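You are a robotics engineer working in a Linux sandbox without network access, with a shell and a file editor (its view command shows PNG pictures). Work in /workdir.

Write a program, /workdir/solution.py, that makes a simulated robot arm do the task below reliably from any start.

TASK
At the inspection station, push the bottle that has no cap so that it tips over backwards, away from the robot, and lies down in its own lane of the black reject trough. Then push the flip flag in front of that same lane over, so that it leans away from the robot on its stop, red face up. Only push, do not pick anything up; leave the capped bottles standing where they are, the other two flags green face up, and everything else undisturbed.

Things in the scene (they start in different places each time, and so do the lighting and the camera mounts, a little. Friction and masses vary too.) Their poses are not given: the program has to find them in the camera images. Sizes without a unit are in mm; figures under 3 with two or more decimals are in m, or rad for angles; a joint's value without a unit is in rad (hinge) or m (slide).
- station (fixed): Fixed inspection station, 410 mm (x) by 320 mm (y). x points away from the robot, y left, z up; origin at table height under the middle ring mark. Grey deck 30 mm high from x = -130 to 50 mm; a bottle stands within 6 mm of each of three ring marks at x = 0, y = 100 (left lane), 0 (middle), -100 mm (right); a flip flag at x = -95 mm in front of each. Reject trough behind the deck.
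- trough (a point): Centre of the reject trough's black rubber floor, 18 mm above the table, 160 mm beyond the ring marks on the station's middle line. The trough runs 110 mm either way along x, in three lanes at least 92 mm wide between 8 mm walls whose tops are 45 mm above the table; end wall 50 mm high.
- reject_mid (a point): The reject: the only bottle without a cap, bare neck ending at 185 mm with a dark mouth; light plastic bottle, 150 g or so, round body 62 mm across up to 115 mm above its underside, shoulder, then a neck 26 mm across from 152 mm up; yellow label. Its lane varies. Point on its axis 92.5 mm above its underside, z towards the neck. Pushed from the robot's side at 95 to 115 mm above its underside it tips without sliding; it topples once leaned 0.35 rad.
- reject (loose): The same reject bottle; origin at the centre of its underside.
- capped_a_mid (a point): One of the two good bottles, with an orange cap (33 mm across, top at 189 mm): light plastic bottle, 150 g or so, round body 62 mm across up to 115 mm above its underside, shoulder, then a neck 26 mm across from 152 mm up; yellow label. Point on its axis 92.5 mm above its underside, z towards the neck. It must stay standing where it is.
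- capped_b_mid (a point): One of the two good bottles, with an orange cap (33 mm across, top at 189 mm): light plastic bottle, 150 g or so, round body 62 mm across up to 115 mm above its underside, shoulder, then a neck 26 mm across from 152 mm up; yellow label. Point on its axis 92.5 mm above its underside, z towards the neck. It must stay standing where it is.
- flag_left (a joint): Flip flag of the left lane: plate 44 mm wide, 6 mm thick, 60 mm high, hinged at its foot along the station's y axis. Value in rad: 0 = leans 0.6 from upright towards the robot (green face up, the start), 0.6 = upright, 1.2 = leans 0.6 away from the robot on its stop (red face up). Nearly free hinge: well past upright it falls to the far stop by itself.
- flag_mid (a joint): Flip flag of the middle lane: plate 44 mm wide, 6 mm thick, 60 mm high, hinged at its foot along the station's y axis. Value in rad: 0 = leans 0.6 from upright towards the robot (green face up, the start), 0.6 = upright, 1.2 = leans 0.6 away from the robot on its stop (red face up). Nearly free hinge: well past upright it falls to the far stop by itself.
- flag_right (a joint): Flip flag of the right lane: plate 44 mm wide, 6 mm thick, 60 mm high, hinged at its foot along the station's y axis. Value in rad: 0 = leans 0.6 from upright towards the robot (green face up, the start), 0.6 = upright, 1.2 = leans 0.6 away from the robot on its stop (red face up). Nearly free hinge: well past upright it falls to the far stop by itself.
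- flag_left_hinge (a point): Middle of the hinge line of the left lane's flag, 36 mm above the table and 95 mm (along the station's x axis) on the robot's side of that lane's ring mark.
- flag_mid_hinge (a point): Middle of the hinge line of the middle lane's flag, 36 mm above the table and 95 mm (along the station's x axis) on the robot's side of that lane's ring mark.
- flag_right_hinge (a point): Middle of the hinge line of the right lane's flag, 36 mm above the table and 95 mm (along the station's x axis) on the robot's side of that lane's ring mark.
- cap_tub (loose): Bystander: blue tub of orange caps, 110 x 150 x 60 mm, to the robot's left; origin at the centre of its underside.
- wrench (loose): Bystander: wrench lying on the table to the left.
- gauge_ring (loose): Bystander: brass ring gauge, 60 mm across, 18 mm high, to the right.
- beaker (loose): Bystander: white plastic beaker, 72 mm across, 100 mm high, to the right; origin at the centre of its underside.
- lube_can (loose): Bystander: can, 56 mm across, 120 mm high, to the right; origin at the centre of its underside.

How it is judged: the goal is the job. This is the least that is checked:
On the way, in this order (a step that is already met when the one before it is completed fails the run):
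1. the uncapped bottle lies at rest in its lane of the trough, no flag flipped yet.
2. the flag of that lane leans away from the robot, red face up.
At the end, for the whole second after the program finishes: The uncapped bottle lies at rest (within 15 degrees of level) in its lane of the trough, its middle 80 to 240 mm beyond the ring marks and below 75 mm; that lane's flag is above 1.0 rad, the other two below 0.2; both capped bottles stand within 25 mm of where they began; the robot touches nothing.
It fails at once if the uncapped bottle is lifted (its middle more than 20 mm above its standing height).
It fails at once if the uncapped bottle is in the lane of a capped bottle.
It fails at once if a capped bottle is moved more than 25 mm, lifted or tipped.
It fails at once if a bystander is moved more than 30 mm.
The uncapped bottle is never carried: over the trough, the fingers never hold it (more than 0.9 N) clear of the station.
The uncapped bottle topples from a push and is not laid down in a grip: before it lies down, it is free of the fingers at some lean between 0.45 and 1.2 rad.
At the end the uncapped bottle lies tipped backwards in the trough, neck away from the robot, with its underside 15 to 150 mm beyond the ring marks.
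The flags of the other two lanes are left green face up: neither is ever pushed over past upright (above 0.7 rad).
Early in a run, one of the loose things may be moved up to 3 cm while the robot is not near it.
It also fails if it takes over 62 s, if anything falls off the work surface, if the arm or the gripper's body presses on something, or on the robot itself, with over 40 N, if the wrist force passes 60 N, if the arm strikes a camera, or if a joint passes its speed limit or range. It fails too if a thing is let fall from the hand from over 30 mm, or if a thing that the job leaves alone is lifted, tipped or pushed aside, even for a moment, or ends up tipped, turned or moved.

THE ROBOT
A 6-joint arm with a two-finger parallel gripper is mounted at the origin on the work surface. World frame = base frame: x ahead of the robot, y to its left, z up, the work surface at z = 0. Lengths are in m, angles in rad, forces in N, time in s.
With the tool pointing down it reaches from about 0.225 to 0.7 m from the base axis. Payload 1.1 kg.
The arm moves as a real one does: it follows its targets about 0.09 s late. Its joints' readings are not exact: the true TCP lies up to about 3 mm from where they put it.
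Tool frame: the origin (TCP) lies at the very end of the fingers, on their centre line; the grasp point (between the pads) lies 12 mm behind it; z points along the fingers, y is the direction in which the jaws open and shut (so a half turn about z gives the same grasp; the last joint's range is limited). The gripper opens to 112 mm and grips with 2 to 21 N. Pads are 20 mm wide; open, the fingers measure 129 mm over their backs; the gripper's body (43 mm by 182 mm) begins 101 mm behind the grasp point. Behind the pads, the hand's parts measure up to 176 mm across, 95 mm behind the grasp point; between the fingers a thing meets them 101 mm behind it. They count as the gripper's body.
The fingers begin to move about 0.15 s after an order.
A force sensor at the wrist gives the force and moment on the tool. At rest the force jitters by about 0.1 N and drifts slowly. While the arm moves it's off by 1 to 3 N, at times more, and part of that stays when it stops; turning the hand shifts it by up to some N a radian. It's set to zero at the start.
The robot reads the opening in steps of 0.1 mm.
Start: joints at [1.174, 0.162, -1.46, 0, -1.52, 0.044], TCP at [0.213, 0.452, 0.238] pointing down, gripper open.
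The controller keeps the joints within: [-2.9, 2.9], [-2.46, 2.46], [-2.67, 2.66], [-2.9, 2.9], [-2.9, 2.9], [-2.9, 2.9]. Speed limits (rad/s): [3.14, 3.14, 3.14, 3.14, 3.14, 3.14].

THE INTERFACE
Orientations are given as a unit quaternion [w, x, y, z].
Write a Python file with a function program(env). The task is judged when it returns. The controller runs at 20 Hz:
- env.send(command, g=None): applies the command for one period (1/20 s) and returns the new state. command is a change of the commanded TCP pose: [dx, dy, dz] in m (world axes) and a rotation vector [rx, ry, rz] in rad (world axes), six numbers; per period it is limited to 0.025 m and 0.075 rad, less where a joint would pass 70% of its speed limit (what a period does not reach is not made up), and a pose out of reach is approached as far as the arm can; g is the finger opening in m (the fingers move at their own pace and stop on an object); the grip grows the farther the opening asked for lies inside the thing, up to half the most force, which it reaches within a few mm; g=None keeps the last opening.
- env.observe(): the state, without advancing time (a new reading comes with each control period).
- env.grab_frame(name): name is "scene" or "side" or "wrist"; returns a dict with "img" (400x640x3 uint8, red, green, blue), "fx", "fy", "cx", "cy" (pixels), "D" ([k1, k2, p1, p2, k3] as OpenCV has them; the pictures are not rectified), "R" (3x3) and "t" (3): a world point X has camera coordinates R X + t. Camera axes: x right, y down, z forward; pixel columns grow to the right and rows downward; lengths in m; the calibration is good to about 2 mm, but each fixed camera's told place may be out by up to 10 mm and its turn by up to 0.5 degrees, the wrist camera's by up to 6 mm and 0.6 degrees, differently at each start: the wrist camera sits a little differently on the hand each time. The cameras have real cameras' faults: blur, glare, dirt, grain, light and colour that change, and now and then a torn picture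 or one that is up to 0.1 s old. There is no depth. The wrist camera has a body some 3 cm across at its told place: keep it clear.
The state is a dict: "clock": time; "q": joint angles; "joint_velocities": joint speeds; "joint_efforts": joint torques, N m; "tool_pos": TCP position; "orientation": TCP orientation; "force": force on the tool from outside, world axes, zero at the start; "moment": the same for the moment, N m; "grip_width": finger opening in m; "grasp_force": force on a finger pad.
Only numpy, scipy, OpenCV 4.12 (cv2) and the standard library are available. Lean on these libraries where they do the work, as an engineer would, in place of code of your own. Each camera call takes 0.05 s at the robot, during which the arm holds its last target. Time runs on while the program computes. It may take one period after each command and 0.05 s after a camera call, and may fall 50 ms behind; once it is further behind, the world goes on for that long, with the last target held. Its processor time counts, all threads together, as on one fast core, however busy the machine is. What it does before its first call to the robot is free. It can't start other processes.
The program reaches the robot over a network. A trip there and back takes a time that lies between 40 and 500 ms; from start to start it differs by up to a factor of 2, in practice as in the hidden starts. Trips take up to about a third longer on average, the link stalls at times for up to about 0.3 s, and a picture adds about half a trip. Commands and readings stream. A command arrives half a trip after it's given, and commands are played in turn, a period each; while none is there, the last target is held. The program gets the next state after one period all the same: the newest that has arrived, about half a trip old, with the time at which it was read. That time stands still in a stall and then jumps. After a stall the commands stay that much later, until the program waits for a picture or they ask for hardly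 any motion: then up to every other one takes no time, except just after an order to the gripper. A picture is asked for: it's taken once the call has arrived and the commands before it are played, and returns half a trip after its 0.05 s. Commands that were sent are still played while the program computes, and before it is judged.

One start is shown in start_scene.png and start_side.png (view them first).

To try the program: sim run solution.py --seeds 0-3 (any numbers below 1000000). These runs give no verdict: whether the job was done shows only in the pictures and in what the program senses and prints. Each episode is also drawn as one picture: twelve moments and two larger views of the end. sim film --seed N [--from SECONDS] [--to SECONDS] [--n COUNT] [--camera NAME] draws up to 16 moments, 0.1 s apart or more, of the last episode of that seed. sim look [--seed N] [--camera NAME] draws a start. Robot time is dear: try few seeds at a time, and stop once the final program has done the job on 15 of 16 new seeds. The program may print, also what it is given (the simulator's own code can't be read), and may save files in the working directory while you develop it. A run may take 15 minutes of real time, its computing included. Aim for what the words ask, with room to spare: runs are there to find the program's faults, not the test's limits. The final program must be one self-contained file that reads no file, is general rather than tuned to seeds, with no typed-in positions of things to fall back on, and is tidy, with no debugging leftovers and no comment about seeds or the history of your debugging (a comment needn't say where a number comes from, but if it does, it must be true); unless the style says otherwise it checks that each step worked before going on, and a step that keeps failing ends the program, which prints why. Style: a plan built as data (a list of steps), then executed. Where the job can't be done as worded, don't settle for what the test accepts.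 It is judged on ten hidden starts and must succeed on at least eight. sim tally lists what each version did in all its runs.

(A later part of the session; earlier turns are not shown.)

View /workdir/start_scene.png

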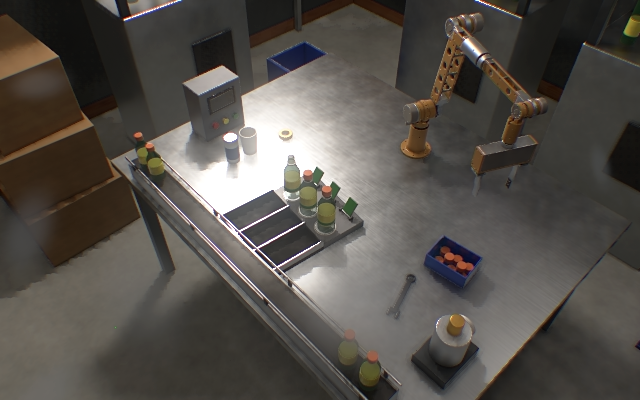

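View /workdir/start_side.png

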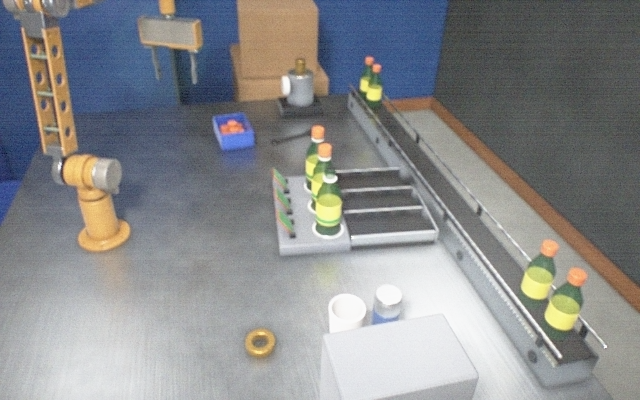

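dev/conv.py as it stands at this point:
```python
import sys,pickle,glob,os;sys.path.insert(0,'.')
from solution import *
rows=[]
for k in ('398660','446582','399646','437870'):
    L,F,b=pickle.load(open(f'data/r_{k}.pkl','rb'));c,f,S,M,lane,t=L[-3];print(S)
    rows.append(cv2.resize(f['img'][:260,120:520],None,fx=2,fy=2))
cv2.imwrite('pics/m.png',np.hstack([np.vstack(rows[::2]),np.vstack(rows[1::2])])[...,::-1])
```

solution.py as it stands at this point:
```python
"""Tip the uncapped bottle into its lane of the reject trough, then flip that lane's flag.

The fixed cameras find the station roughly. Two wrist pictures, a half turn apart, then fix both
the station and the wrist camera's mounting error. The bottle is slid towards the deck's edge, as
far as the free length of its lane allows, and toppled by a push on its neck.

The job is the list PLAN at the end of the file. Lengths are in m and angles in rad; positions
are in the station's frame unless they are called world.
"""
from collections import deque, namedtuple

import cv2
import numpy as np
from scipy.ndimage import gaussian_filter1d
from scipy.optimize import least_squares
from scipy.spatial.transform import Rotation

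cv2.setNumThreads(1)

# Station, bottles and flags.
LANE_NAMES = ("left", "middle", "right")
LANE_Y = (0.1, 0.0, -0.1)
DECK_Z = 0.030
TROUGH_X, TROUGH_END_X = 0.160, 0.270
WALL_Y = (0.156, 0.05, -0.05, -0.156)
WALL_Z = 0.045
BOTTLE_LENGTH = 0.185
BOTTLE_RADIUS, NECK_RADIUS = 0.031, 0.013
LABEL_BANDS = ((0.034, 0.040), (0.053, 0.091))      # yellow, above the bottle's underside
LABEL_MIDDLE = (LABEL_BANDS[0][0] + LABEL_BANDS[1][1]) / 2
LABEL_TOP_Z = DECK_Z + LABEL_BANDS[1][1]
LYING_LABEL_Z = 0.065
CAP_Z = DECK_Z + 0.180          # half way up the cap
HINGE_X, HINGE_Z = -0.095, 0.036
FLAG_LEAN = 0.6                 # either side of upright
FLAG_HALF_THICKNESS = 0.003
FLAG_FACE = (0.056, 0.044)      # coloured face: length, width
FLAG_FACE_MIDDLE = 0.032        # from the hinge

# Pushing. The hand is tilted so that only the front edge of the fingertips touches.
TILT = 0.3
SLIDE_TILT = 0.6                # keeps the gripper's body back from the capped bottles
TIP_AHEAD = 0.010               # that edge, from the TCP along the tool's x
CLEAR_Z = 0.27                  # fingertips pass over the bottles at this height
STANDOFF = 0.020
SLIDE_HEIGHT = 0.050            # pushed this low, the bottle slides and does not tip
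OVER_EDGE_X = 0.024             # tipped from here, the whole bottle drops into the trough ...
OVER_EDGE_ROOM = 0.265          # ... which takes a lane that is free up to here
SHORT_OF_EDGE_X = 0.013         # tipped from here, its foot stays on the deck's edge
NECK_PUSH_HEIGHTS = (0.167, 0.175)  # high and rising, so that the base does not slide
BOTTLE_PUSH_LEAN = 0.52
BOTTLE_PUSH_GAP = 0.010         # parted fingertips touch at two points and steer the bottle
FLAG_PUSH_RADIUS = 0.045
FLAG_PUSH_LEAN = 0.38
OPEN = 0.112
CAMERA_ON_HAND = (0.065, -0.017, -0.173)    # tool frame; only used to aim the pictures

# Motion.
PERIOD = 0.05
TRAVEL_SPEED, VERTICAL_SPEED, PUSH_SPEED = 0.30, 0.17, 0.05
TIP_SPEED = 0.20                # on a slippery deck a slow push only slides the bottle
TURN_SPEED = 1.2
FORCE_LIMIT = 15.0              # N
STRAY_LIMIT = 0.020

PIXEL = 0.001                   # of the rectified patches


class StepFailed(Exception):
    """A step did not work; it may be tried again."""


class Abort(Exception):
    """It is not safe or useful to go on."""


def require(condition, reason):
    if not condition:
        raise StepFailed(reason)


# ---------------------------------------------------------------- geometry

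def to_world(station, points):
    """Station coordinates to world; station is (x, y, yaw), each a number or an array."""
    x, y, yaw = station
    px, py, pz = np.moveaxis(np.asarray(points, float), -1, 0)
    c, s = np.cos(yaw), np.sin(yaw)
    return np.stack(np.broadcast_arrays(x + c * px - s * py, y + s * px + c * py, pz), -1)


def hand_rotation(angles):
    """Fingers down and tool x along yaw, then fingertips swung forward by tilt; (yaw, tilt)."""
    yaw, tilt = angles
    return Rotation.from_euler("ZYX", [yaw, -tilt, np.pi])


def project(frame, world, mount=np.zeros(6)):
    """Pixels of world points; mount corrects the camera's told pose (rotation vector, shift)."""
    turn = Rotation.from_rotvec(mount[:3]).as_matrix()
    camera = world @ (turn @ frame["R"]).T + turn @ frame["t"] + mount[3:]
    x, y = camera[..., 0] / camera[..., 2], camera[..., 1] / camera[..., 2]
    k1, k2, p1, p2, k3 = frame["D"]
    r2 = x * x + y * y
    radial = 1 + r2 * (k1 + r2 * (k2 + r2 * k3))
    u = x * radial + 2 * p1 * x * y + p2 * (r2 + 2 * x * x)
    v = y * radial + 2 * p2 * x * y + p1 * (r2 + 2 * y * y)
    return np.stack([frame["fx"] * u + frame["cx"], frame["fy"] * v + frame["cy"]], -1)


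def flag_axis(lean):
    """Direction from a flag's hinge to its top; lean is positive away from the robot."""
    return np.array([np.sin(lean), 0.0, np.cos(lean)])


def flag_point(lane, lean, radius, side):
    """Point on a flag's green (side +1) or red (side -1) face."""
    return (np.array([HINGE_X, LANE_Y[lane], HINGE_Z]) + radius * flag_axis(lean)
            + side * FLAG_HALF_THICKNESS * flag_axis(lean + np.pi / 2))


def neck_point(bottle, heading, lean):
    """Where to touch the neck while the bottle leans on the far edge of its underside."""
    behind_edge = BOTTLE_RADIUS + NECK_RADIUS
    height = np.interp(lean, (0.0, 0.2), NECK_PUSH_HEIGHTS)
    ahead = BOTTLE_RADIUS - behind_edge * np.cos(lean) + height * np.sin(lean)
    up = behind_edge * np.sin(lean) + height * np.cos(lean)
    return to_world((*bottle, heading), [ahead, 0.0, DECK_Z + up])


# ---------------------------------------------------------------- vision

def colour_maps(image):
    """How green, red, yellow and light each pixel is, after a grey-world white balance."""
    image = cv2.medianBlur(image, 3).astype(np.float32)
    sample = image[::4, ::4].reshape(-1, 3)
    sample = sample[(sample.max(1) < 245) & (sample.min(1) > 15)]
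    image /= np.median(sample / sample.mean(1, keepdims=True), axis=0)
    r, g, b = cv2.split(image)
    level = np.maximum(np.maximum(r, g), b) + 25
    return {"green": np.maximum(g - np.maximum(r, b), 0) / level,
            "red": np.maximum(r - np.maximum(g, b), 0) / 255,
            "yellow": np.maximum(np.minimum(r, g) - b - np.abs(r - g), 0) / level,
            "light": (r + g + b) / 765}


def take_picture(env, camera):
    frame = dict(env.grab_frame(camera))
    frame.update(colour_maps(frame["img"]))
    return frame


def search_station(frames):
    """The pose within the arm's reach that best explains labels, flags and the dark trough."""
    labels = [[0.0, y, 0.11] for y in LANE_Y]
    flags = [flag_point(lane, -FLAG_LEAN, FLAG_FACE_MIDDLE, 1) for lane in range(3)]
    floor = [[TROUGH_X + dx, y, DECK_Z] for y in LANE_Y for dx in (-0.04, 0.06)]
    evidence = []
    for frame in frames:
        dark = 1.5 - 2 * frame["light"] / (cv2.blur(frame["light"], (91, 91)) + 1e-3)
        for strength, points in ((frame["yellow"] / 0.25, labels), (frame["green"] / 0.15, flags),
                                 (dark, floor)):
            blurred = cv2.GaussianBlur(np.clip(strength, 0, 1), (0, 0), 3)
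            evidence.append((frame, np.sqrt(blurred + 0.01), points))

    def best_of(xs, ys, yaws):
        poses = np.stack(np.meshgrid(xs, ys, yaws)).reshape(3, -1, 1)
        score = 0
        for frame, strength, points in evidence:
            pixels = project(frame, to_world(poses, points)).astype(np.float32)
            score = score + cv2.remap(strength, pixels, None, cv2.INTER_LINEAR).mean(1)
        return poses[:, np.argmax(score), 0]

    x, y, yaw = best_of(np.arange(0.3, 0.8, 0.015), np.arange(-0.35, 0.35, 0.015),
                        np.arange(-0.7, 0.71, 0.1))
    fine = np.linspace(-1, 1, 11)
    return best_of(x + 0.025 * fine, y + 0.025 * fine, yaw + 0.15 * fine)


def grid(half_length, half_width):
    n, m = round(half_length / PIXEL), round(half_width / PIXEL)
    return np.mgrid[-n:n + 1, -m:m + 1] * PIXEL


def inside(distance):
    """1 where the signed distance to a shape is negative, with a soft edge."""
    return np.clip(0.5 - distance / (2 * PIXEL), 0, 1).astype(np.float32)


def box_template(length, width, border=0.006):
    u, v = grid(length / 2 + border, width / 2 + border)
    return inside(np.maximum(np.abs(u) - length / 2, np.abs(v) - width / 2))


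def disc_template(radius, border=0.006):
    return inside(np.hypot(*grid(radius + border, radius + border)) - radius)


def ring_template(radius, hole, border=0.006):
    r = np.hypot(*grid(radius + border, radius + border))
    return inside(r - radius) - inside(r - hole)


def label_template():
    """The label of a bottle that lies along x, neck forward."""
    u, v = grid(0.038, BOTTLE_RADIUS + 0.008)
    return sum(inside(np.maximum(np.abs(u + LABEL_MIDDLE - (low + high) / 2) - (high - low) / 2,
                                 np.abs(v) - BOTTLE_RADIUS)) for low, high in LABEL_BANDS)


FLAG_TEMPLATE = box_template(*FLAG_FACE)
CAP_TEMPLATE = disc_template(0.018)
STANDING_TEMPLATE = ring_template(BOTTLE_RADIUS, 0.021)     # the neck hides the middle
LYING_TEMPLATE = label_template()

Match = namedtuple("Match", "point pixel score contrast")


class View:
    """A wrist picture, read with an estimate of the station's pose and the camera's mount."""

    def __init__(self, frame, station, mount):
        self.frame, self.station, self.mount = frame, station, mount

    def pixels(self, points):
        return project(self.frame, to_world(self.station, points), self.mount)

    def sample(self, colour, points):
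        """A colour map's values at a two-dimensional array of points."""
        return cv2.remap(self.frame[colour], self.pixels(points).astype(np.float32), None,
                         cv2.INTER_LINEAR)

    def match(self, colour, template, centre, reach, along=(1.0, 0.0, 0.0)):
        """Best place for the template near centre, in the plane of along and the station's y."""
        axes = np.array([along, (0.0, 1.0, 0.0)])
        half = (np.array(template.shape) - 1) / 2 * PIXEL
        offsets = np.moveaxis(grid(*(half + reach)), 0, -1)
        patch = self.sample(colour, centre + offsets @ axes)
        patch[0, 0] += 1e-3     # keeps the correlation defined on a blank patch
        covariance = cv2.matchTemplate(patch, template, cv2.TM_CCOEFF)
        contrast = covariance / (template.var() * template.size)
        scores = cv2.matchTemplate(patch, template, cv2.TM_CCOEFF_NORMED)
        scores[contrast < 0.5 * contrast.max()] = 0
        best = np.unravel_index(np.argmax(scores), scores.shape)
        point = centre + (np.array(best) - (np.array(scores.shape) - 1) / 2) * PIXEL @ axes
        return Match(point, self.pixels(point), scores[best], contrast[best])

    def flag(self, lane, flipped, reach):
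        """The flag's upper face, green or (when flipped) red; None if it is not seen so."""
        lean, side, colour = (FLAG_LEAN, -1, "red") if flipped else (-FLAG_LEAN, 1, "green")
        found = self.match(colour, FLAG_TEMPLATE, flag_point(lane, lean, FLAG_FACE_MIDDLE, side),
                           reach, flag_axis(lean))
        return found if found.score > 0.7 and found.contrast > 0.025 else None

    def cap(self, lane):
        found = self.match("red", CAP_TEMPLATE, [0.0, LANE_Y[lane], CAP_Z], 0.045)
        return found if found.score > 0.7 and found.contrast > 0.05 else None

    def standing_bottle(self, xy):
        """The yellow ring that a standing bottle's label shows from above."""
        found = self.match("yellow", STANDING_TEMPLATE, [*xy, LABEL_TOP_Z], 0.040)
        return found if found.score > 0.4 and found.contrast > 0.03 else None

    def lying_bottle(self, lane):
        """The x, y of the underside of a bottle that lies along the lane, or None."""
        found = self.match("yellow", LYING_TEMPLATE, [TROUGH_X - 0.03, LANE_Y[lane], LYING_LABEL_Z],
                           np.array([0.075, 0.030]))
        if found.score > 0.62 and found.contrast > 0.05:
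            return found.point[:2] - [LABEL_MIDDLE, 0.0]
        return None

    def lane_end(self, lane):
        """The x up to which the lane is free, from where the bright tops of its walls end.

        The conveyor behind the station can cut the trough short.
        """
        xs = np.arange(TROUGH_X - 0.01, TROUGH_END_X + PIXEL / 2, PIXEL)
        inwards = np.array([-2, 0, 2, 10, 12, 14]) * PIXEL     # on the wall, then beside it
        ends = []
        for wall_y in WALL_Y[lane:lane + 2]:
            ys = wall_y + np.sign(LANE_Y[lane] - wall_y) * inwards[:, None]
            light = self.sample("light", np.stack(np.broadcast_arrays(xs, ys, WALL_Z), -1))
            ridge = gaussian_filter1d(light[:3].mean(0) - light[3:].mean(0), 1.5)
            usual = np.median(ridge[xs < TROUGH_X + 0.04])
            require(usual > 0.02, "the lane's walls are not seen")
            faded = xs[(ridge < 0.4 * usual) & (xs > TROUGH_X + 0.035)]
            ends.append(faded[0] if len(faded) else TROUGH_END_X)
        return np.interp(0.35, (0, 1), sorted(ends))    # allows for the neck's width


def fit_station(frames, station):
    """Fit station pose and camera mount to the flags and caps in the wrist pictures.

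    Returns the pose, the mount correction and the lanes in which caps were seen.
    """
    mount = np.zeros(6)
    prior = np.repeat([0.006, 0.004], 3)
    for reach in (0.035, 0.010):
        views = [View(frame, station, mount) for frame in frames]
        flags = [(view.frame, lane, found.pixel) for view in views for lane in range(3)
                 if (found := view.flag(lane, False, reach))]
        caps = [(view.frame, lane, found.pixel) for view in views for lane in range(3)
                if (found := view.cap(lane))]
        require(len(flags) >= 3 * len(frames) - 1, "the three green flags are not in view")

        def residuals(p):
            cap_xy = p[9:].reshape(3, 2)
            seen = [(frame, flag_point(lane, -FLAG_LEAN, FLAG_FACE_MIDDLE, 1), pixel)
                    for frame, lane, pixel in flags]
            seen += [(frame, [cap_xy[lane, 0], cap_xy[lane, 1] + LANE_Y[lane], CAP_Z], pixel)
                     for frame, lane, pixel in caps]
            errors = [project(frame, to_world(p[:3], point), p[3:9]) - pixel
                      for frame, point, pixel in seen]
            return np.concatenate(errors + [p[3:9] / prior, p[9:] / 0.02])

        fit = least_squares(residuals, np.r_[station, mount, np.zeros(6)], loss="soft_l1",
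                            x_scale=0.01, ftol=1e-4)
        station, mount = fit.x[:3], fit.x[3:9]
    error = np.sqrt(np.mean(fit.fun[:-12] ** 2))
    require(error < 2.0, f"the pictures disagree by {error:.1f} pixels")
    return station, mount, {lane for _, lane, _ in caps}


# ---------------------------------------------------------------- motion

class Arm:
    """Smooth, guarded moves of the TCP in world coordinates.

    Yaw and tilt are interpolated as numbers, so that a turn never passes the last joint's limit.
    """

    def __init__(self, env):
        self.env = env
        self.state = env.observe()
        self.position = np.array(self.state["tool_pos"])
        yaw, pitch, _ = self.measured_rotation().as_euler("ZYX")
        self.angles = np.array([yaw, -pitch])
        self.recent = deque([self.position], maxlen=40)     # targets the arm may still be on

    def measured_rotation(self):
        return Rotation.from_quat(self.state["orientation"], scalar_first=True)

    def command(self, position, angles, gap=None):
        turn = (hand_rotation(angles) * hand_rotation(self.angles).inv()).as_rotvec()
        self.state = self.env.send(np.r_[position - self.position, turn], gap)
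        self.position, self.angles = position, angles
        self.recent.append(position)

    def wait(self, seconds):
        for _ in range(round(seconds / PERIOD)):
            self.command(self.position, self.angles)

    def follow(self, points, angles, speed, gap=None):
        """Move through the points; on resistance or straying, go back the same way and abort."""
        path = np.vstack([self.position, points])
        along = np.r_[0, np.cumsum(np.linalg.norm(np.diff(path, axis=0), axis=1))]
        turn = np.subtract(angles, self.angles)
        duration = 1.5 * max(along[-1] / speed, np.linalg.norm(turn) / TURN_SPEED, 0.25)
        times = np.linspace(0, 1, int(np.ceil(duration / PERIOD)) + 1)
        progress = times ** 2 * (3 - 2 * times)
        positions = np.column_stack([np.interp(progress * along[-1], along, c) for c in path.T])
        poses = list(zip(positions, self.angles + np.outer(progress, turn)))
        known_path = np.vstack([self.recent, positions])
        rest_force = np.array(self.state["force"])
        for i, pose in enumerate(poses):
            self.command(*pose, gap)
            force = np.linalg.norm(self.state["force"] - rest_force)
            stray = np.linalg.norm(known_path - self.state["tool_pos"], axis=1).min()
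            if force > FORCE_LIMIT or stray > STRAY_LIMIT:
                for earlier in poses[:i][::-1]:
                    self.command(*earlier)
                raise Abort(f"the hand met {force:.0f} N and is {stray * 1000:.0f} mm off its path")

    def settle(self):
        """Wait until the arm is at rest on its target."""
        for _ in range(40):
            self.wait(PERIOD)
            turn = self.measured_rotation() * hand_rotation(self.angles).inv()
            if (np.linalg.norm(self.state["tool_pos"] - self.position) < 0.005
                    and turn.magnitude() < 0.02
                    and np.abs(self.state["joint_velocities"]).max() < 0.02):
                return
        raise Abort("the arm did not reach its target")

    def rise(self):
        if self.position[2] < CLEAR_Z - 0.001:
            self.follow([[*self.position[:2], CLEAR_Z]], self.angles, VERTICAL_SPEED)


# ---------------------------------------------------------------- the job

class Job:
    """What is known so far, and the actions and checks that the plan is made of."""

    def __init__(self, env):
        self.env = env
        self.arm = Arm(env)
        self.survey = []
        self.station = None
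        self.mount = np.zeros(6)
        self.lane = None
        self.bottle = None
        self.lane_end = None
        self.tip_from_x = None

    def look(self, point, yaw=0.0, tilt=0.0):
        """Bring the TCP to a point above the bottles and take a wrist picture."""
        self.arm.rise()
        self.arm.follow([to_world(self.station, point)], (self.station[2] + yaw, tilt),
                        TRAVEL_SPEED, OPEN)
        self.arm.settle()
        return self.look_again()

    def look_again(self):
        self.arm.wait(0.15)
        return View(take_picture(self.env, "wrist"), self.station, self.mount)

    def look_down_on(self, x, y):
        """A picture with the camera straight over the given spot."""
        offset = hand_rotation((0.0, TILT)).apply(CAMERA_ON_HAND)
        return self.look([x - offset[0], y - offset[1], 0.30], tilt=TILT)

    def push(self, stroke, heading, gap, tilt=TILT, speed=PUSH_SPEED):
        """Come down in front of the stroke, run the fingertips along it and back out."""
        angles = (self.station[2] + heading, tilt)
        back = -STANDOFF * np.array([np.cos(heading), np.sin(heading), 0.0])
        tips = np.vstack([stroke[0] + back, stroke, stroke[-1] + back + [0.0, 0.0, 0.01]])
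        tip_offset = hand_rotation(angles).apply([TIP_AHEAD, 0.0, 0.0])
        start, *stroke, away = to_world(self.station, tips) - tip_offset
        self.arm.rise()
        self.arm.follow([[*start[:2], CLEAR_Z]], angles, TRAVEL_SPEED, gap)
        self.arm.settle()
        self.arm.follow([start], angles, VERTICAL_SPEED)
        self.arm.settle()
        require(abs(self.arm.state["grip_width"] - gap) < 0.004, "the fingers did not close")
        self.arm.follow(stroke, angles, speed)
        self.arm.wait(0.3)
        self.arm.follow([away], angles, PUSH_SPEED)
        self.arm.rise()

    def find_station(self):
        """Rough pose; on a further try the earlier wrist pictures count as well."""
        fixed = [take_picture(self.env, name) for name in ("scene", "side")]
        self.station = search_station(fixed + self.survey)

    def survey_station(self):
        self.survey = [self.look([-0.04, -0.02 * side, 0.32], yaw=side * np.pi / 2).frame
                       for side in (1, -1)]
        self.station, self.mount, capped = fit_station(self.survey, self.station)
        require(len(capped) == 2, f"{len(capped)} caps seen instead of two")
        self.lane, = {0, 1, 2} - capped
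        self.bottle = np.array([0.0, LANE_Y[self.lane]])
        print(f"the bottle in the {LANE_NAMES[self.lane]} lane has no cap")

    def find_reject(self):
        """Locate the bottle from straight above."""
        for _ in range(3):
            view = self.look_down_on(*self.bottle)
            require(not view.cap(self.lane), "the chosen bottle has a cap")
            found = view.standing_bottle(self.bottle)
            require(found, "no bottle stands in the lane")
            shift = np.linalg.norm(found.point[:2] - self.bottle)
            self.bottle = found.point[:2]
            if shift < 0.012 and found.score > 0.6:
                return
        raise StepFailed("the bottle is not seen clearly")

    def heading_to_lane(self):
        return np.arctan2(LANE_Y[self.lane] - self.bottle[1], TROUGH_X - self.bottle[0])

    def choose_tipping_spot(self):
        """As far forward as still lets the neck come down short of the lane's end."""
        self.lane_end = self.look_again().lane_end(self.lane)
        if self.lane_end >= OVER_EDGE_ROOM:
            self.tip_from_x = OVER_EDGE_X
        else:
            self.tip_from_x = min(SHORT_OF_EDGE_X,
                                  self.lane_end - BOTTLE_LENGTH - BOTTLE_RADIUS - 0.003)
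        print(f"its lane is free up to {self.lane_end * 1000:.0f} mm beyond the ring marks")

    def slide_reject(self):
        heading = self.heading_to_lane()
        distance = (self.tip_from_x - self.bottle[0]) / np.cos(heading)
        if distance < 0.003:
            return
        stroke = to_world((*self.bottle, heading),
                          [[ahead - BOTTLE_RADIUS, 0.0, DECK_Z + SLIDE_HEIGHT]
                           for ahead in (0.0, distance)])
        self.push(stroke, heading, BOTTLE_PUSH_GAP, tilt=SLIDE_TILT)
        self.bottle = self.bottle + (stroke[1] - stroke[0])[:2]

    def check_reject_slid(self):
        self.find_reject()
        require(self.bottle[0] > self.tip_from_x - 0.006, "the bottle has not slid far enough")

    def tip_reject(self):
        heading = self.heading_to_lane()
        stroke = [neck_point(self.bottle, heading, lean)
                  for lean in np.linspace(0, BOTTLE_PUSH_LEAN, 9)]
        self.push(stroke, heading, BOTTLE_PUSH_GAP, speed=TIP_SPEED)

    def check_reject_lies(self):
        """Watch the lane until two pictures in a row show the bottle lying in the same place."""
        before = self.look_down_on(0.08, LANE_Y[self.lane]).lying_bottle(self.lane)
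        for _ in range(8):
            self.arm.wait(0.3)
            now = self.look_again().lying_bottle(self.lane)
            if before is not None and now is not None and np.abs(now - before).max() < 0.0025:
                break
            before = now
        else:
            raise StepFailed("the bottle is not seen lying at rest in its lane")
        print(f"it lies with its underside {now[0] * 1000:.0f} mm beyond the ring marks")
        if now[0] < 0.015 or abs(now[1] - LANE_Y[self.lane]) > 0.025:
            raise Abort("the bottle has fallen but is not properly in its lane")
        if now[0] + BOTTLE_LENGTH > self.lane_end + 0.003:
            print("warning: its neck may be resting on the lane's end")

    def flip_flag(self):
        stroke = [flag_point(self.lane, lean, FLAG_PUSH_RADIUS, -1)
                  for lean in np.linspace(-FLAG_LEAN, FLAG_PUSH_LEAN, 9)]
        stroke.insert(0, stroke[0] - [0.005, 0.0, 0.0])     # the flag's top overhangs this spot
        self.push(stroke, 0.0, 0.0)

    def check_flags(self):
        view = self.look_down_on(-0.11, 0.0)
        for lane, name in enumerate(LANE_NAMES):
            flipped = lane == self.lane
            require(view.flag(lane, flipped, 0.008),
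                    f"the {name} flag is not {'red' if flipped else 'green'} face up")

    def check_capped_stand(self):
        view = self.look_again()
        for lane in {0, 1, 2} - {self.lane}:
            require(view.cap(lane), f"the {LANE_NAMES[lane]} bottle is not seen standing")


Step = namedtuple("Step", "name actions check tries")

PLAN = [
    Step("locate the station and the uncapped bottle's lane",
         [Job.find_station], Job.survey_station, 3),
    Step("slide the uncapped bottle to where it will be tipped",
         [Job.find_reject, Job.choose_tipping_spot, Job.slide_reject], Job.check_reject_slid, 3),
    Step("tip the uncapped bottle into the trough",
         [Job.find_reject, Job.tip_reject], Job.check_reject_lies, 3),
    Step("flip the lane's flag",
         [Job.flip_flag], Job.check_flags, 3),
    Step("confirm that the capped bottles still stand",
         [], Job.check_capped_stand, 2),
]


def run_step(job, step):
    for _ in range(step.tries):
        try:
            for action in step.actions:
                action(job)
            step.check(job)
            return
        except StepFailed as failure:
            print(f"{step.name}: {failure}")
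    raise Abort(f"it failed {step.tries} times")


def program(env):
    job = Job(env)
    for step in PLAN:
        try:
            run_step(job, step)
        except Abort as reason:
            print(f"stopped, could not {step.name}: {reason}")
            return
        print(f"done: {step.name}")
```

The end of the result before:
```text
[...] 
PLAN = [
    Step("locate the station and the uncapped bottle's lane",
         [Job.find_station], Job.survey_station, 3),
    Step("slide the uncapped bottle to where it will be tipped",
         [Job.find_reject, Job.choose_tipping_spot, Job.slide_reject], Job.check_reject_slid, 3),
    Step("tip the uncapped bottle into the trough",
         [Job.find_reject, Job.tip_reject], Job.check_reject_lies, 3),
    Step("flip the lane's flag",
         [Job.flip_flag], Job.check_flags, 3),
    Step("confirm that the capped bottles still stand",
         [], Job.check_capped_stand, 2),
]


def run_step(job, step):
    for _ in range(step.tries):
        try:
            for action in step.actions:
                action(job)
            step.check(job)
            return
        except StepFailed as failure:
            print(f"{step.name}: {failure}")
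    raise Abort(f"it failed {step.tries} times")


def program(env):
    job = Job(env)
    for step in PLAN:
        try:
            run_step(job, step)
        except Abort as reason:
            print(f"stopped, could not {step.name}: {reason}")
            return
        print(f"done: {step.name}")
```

```bash
cd /workdir; python3 - <<'E'
s=open('solution.py').read()
s=s.replace("TIP_AHEAD = 0.010               # that edge, from","TIP_AHEAD = 0.010               # the fingertips' front edge, from")
open('solution.py','w').write(s)
E
sim run solution.py --seeds 100-107 | tee dev/final1.txt | grep -v 'done: [lst]'
cat > dev/ends.py <<'E'
import sys,re,cv2,numpy as np
rows=[]
for s,p in re.findall(r'seed (\d+) drawn, picture: (\S+)',open(sys.argv[1]).read()):
    im=cv2.imread(p);a=np.hstack([im[675:955,140:460],cv2.resize(im[800:1010,790:1120],(440,280))]);a=cv2.resize(a,None,fx=1.25,fy=1.25)
    a=(255*(a/255)**.75).astype(np.uint8);cv2.putText(a,s,(5,340),0,.8,(255,0,255),2);rows.append(a)
cv2.imwrite('pics/m.png',np.hstack([np.vstack(rows[::2]),np.vstack(rows[1::2])]))
E
python3 dev/ends.py dev/final1.txt
```

View /workdir/pics/m.png

```text
seed 100: ran (37.16 s, 0.07 s of it while the program computed)
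  peaks (forces smoothed over 0.04 s; joint_speed as a share of its limit): {'wrist_N': 3.82, 'joint_speed': 0.58}
  printed:
    the bottle in the middle lane has no cap
    its lane is free up to 247 mm beyond the ring marks
    it lies with its underside 39 mm beyond the ring marks
    done: flip the lane's flag
    done: confirm that the capped bottles still stand
seed 101: ran (38.29 s, 0.12 s of it while the program computed)
  peaks (forces smoothed over 0.04 s; joint_speed as a share of its limit): {'wrist_N': 1.84, 'joint_speed': 0.59}
  printed:
    the bottle in the right lane has no cap
    its lane is free up to 236 mm beyond the ring marks
    it lies with its underside 38 mm beyond the ring marks
    done: flip the lane's flag
    done: confirm that the capped bottles still stand
seed 102: ran (36.98 s, 0.13 s of it while the program computed)
  peaks (forces smoothed over 0.04 s; joint_speed as a share of its limit): {'wrist_N': 2.47, 'joint_speed': 0.56}
  printed:
    the bottle in the middle lane has no cap
    its lane is free up to 269 mm beyond the ring marks
    it lies with its underside 79 mm beyond the ring marks
    done: flip the lane's flag
    done: confirm that the capped bottles still stand
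seed 103: ran (39.28 s, 0.19 s of it while the program computed)
  peaks (forces smoothed over 0.04 s; joint_speed as a share of its limit): {'wrist_N': 1.7, 'joint_speed': 0.55}
  printed:
    the bottle in the left lane has no cap
    its lane is free up to 269 mm beyond the ring marks
    it lies with its underside 75 mm beyond the ring marks
    done: flip the lane's flag
    done: confirm that the capped bottles still stand
seed 104: ran (36.84 s, 0.11 s of it while the program computed)
  peaks (forces smoothed over 0.04 s; joint_speed as a share of its limit): {'wrist_N': 2.42, 'joint_speed': 0.57}
  printed:
    the bottle in the middle lane has no cap
    its lane is free up to 248 mm beyond the ring marks
    it lies with its underside 37 mm beyond the ring marks
    done: flip the lane's flag
    done: confirm that the capped bottles still stand
seed 105: ran (36.79 s, 0.08 s of it while the program computed)
  peaks (forces smoothed over 0.04 s; joint_speed as a share of its limit): {'wrist_N': 2.07, 'joint_speed': 0.58}
  printed:
    the bottle in the right lane has no cap
    its lane is free up to 256 mm beyond the ring marks
    it lies with its underside 38 mm beyond the ring marks
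    done: flip the lane's flag
    done: confirm that the capped bottles still stand
seed 106: ran (38.02 s, 0.1 s of it while the program computed)
  peaks (forces smoothed over 0.04 s; joint_speed as a share of its limit): {'wrist_N': 2.95, 'joint_speed': 0.58}
  printed:
    the bottle in the middle lane has no cap
    its lane is free up to 238 mm beyond the ring marks
    it lies with its underside 40 mm beyond the ring marks
    done: flip the lane's flag
    done: confirm that the capped bottles still stand
seed 107: ran (38.17 s, 0.12 s of it while the program computed)
  peaks (forces smoothed over 0.04 s; joint_speed as a share of its limit): {'wrist_N': 2.45, 'joint_speed': 0.58}
  printed:
    the bottle in the left lane has no cap
    its lane is free up to 270 mm beyond the ring marks
    it lies with its underside 58 mm beyond the ring marks
    done: flip the lane's flag
    done: confirm that the capped bottles still stand
seed 100 drawn, picture: /workdir/pics/film_31_100.png
seed 101 drawn, picture: /workdir/pics/film_31_101.png
seed 102 drawn, picture: /workdir/pics/film_31_102.png
seed 103 drawn, picture: /workdir/pics/film_31_103.png
seed 104 drawn, picture: /workdir/pics/film_31_104.png
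seed 105 drawn, picture: /workdir/pics/film_31_105.png
seed 106 drawn, picture: /workdir/pics/film_31_106.png
seed 107 drawn, picture: /workdir/pics/film_31_107.png
8 run
```

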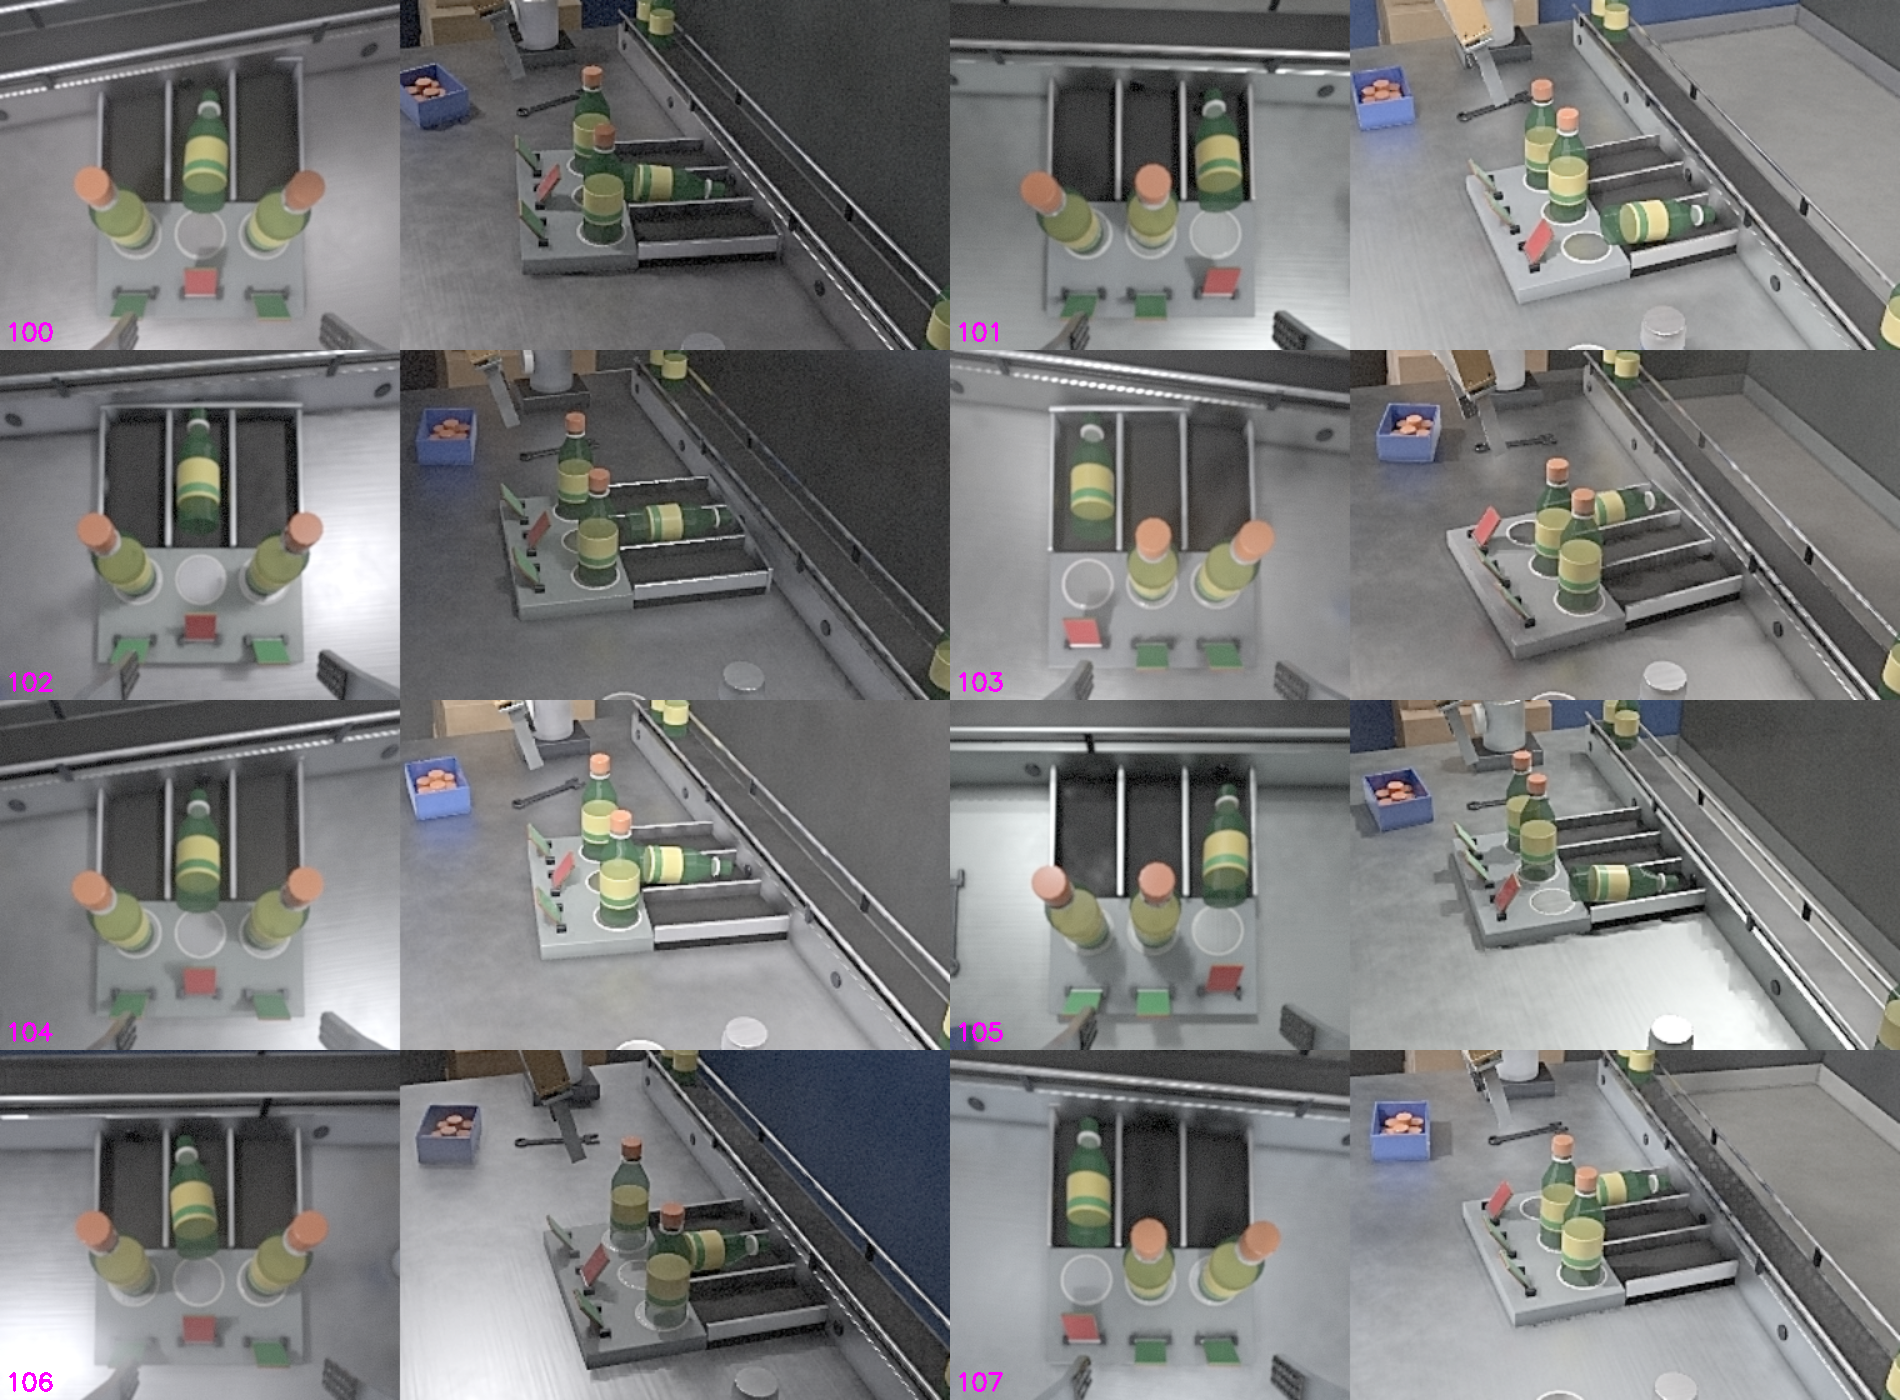

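```bash
cd /workdir; sim run solution.py --seeds 108-115 | tee dev/final2.txt | grep -v -e 'done: [lst]' -e drawn; python3 dev/ends.py dev/final2.txt; sim tally
```

View /workdir/pics/m.png

```text
seed 108: ran (37.19 s, 0.09 s of it while the program computed)
  peaks (forces smoothed over 0.04 s; joint_speed as a share of its limit): {'wrist_N': 2.47, 'joint_speed': 0.59}
  printed:
    the bottle in the left lane has no cap
    its lane is free up to 242 mm beyond the ring marks
    it lies with its underside 39 mm beyond the ring marks
    done: flip the lane's flag
    done: confirm that the capped bottles still stand
seed 109: ran (37.53 s, 0.15 s of it while the program computed)
  peaks (forces smoothed over 0.04 s; joint_speed as a share of its limit): {'wrist_N': 2.56, 'joint_speed': 0.57}
  printed:
    the bottle in the left lane has no cap
    its lane is free up to 256 mm beyond the ring marks
    it lies with its underside 38 mm beyond the ring marks
    done: flip the lane's flag
    done: confirm that the capped bottles still stand
seed 110: ran (37.53 s, 0.1 s of it while the program computed)
  peaks (forces smoothed over 0.04 s; joint_speed as a share of its limit): {'wrist_N': 2.12, 'joint_speed': 0.59}
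  printed:
    the bottle in the middle lane has no cap
    its lane is free up to 241 mm beyond the ring marks
    it lies with its underside 36 mm beyond the ring marks
    done: flip the lane's flag
    done: confirm that the capped bottles still stand
seed 111: ran (37.78 s, 0.16 s of it while the program computed)
  peaks (forces smoothed over 0.04 s; joint_speed as a share of its limit): {'wrist_N': 2.12, 'joint_speed': 0.56}
  printed:
    the bottle in the right lane has no cap
    its lane is free up to 268 mm beyond the ring marks
    it lies with its underside 74 mm beyond the ring marks
    done: flip the lane's flag
    done: confirm that the capped bottles still stand
seed 112: ran (36.63 s, 0.12 s of it while the program computed)
  peaks (forces smoothed over 0.04 s; joint_speed as a share of its limit): {'wrist_N': 2.46, 'joint_speed': 0.54}
  printed:
    the bottle in the middle lane has no cap
    its lane is free up to 270 mm beyond the ring marks
    it lies with its underside 73 mm beyond the ring marks
    done: flip the lane's flag
    done: confirm that the capped bottles still stand
seed 113: ran (55.41 s, 0.1 s of it while the program computed)
  peaks (forces smoothed over 0.04 s; joint_speed as a share of its limit): {'wrist_N': 3.77, 'joint_speed': 0.55}
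  printed:
    the bottle in the right lane has no cap
    its lane is free up to 266 mm beyond the ring marks
    it lies with its underside 68 mm beyond the ring marks
    flip the lane's flag: the left flag is not green face up
    flip the lane's flag: the left flag is not green face up
    flip the lane's flag: the left flag is not green face up
    stopped, could not flip the lane's flag: it failed 3 times
seed 114: ran (37.33 s, 0.17 s of it while the program computed)
  peaks (forces smoothed over 0.04 s; joint_speed as a share of its limit): {'wrist_N': 1.63, 'joint_speed': 0.57}
  printed:
    the bottle in the middle lane has no cap
    its lane is free up to 246 mm beyond the ring marks
    it lies with its underside 40 mm beyond the ring marks
    done: flip the lane's flag
    done: confirm that the capped bottles still stand
seed 115: ran (54.4 s, 0.11 s of it while the program computed)
  peaks (forces smoothed over 0.04 s; joint_speed as a share of its limit): {'wrist_N': 3.35, 'joint_speed': 0.58}
  printed:
    the bottle in the right lane has no cap
    its lane is free up to 242 mm beyond the ring marks
    it lies with its underside 37 mm beyond the ring marks
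    flip the lane's flag: the left flag is not green face up
    flip the lane's flag: the left flag is not green face up
    flip the lane's flag: the left flag is not green face up
    stopped, could not flip the lane's flag: it failed 3 times
8 run
version 1, dev/probe.py: 1 runs, on seeds 0; peak wrist force 0 N, highest fall 0 mm, largest shift of a thing to be left alone 0 mm
version 2, dev/collect.py: 3 runs, on seeds 0-2; peak wrist force 1 N, highest fall 0 mm, largest shift of a thing to be left alone 0 mm
version 3, dev/logged.py: 2 runs, on seeds 0-1; peak wrist force 3 N, highest fall 15 mm, largest shift of a thing to be left alone 0 mm
version 4, dev/logged.py: 2 runs, on seeds 0-1; peak wrist force 2 N, highest fall 12 mm, largest shift of a thing to be left alone 0 mm
version 5, dev/logged.py: 6 runs, on seeds 2-7; peak wrist force 3 N, highest fall 8 mm, largest shift of a thing to be left alone 0 mm
version 6, dev/logged.py: 4 runs, on seeds 4-7; peak wrist force 3 N, highest fall 13 mm, largest shift of a thing to be left alone 0 mm
version 7, dev/logged.py: 4 runs, on seeds 1,4-5,7; peak wrist force 3 N, highest fall 12 mm, largest shift of a thing to be left alone 0 mm
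version 8, dev/forced.py: 1 runs, on seeds 1; peak wrist force 2 N, highest fall 3 mm, largest shift of a thing to be left alone 0 mm
version 9, solution.py as it stands: 16 runs, on seeds 100-115; peak wrist force 4 N, highest fall 14 mm, largest shift of a thing to be left alone 0 mm
```

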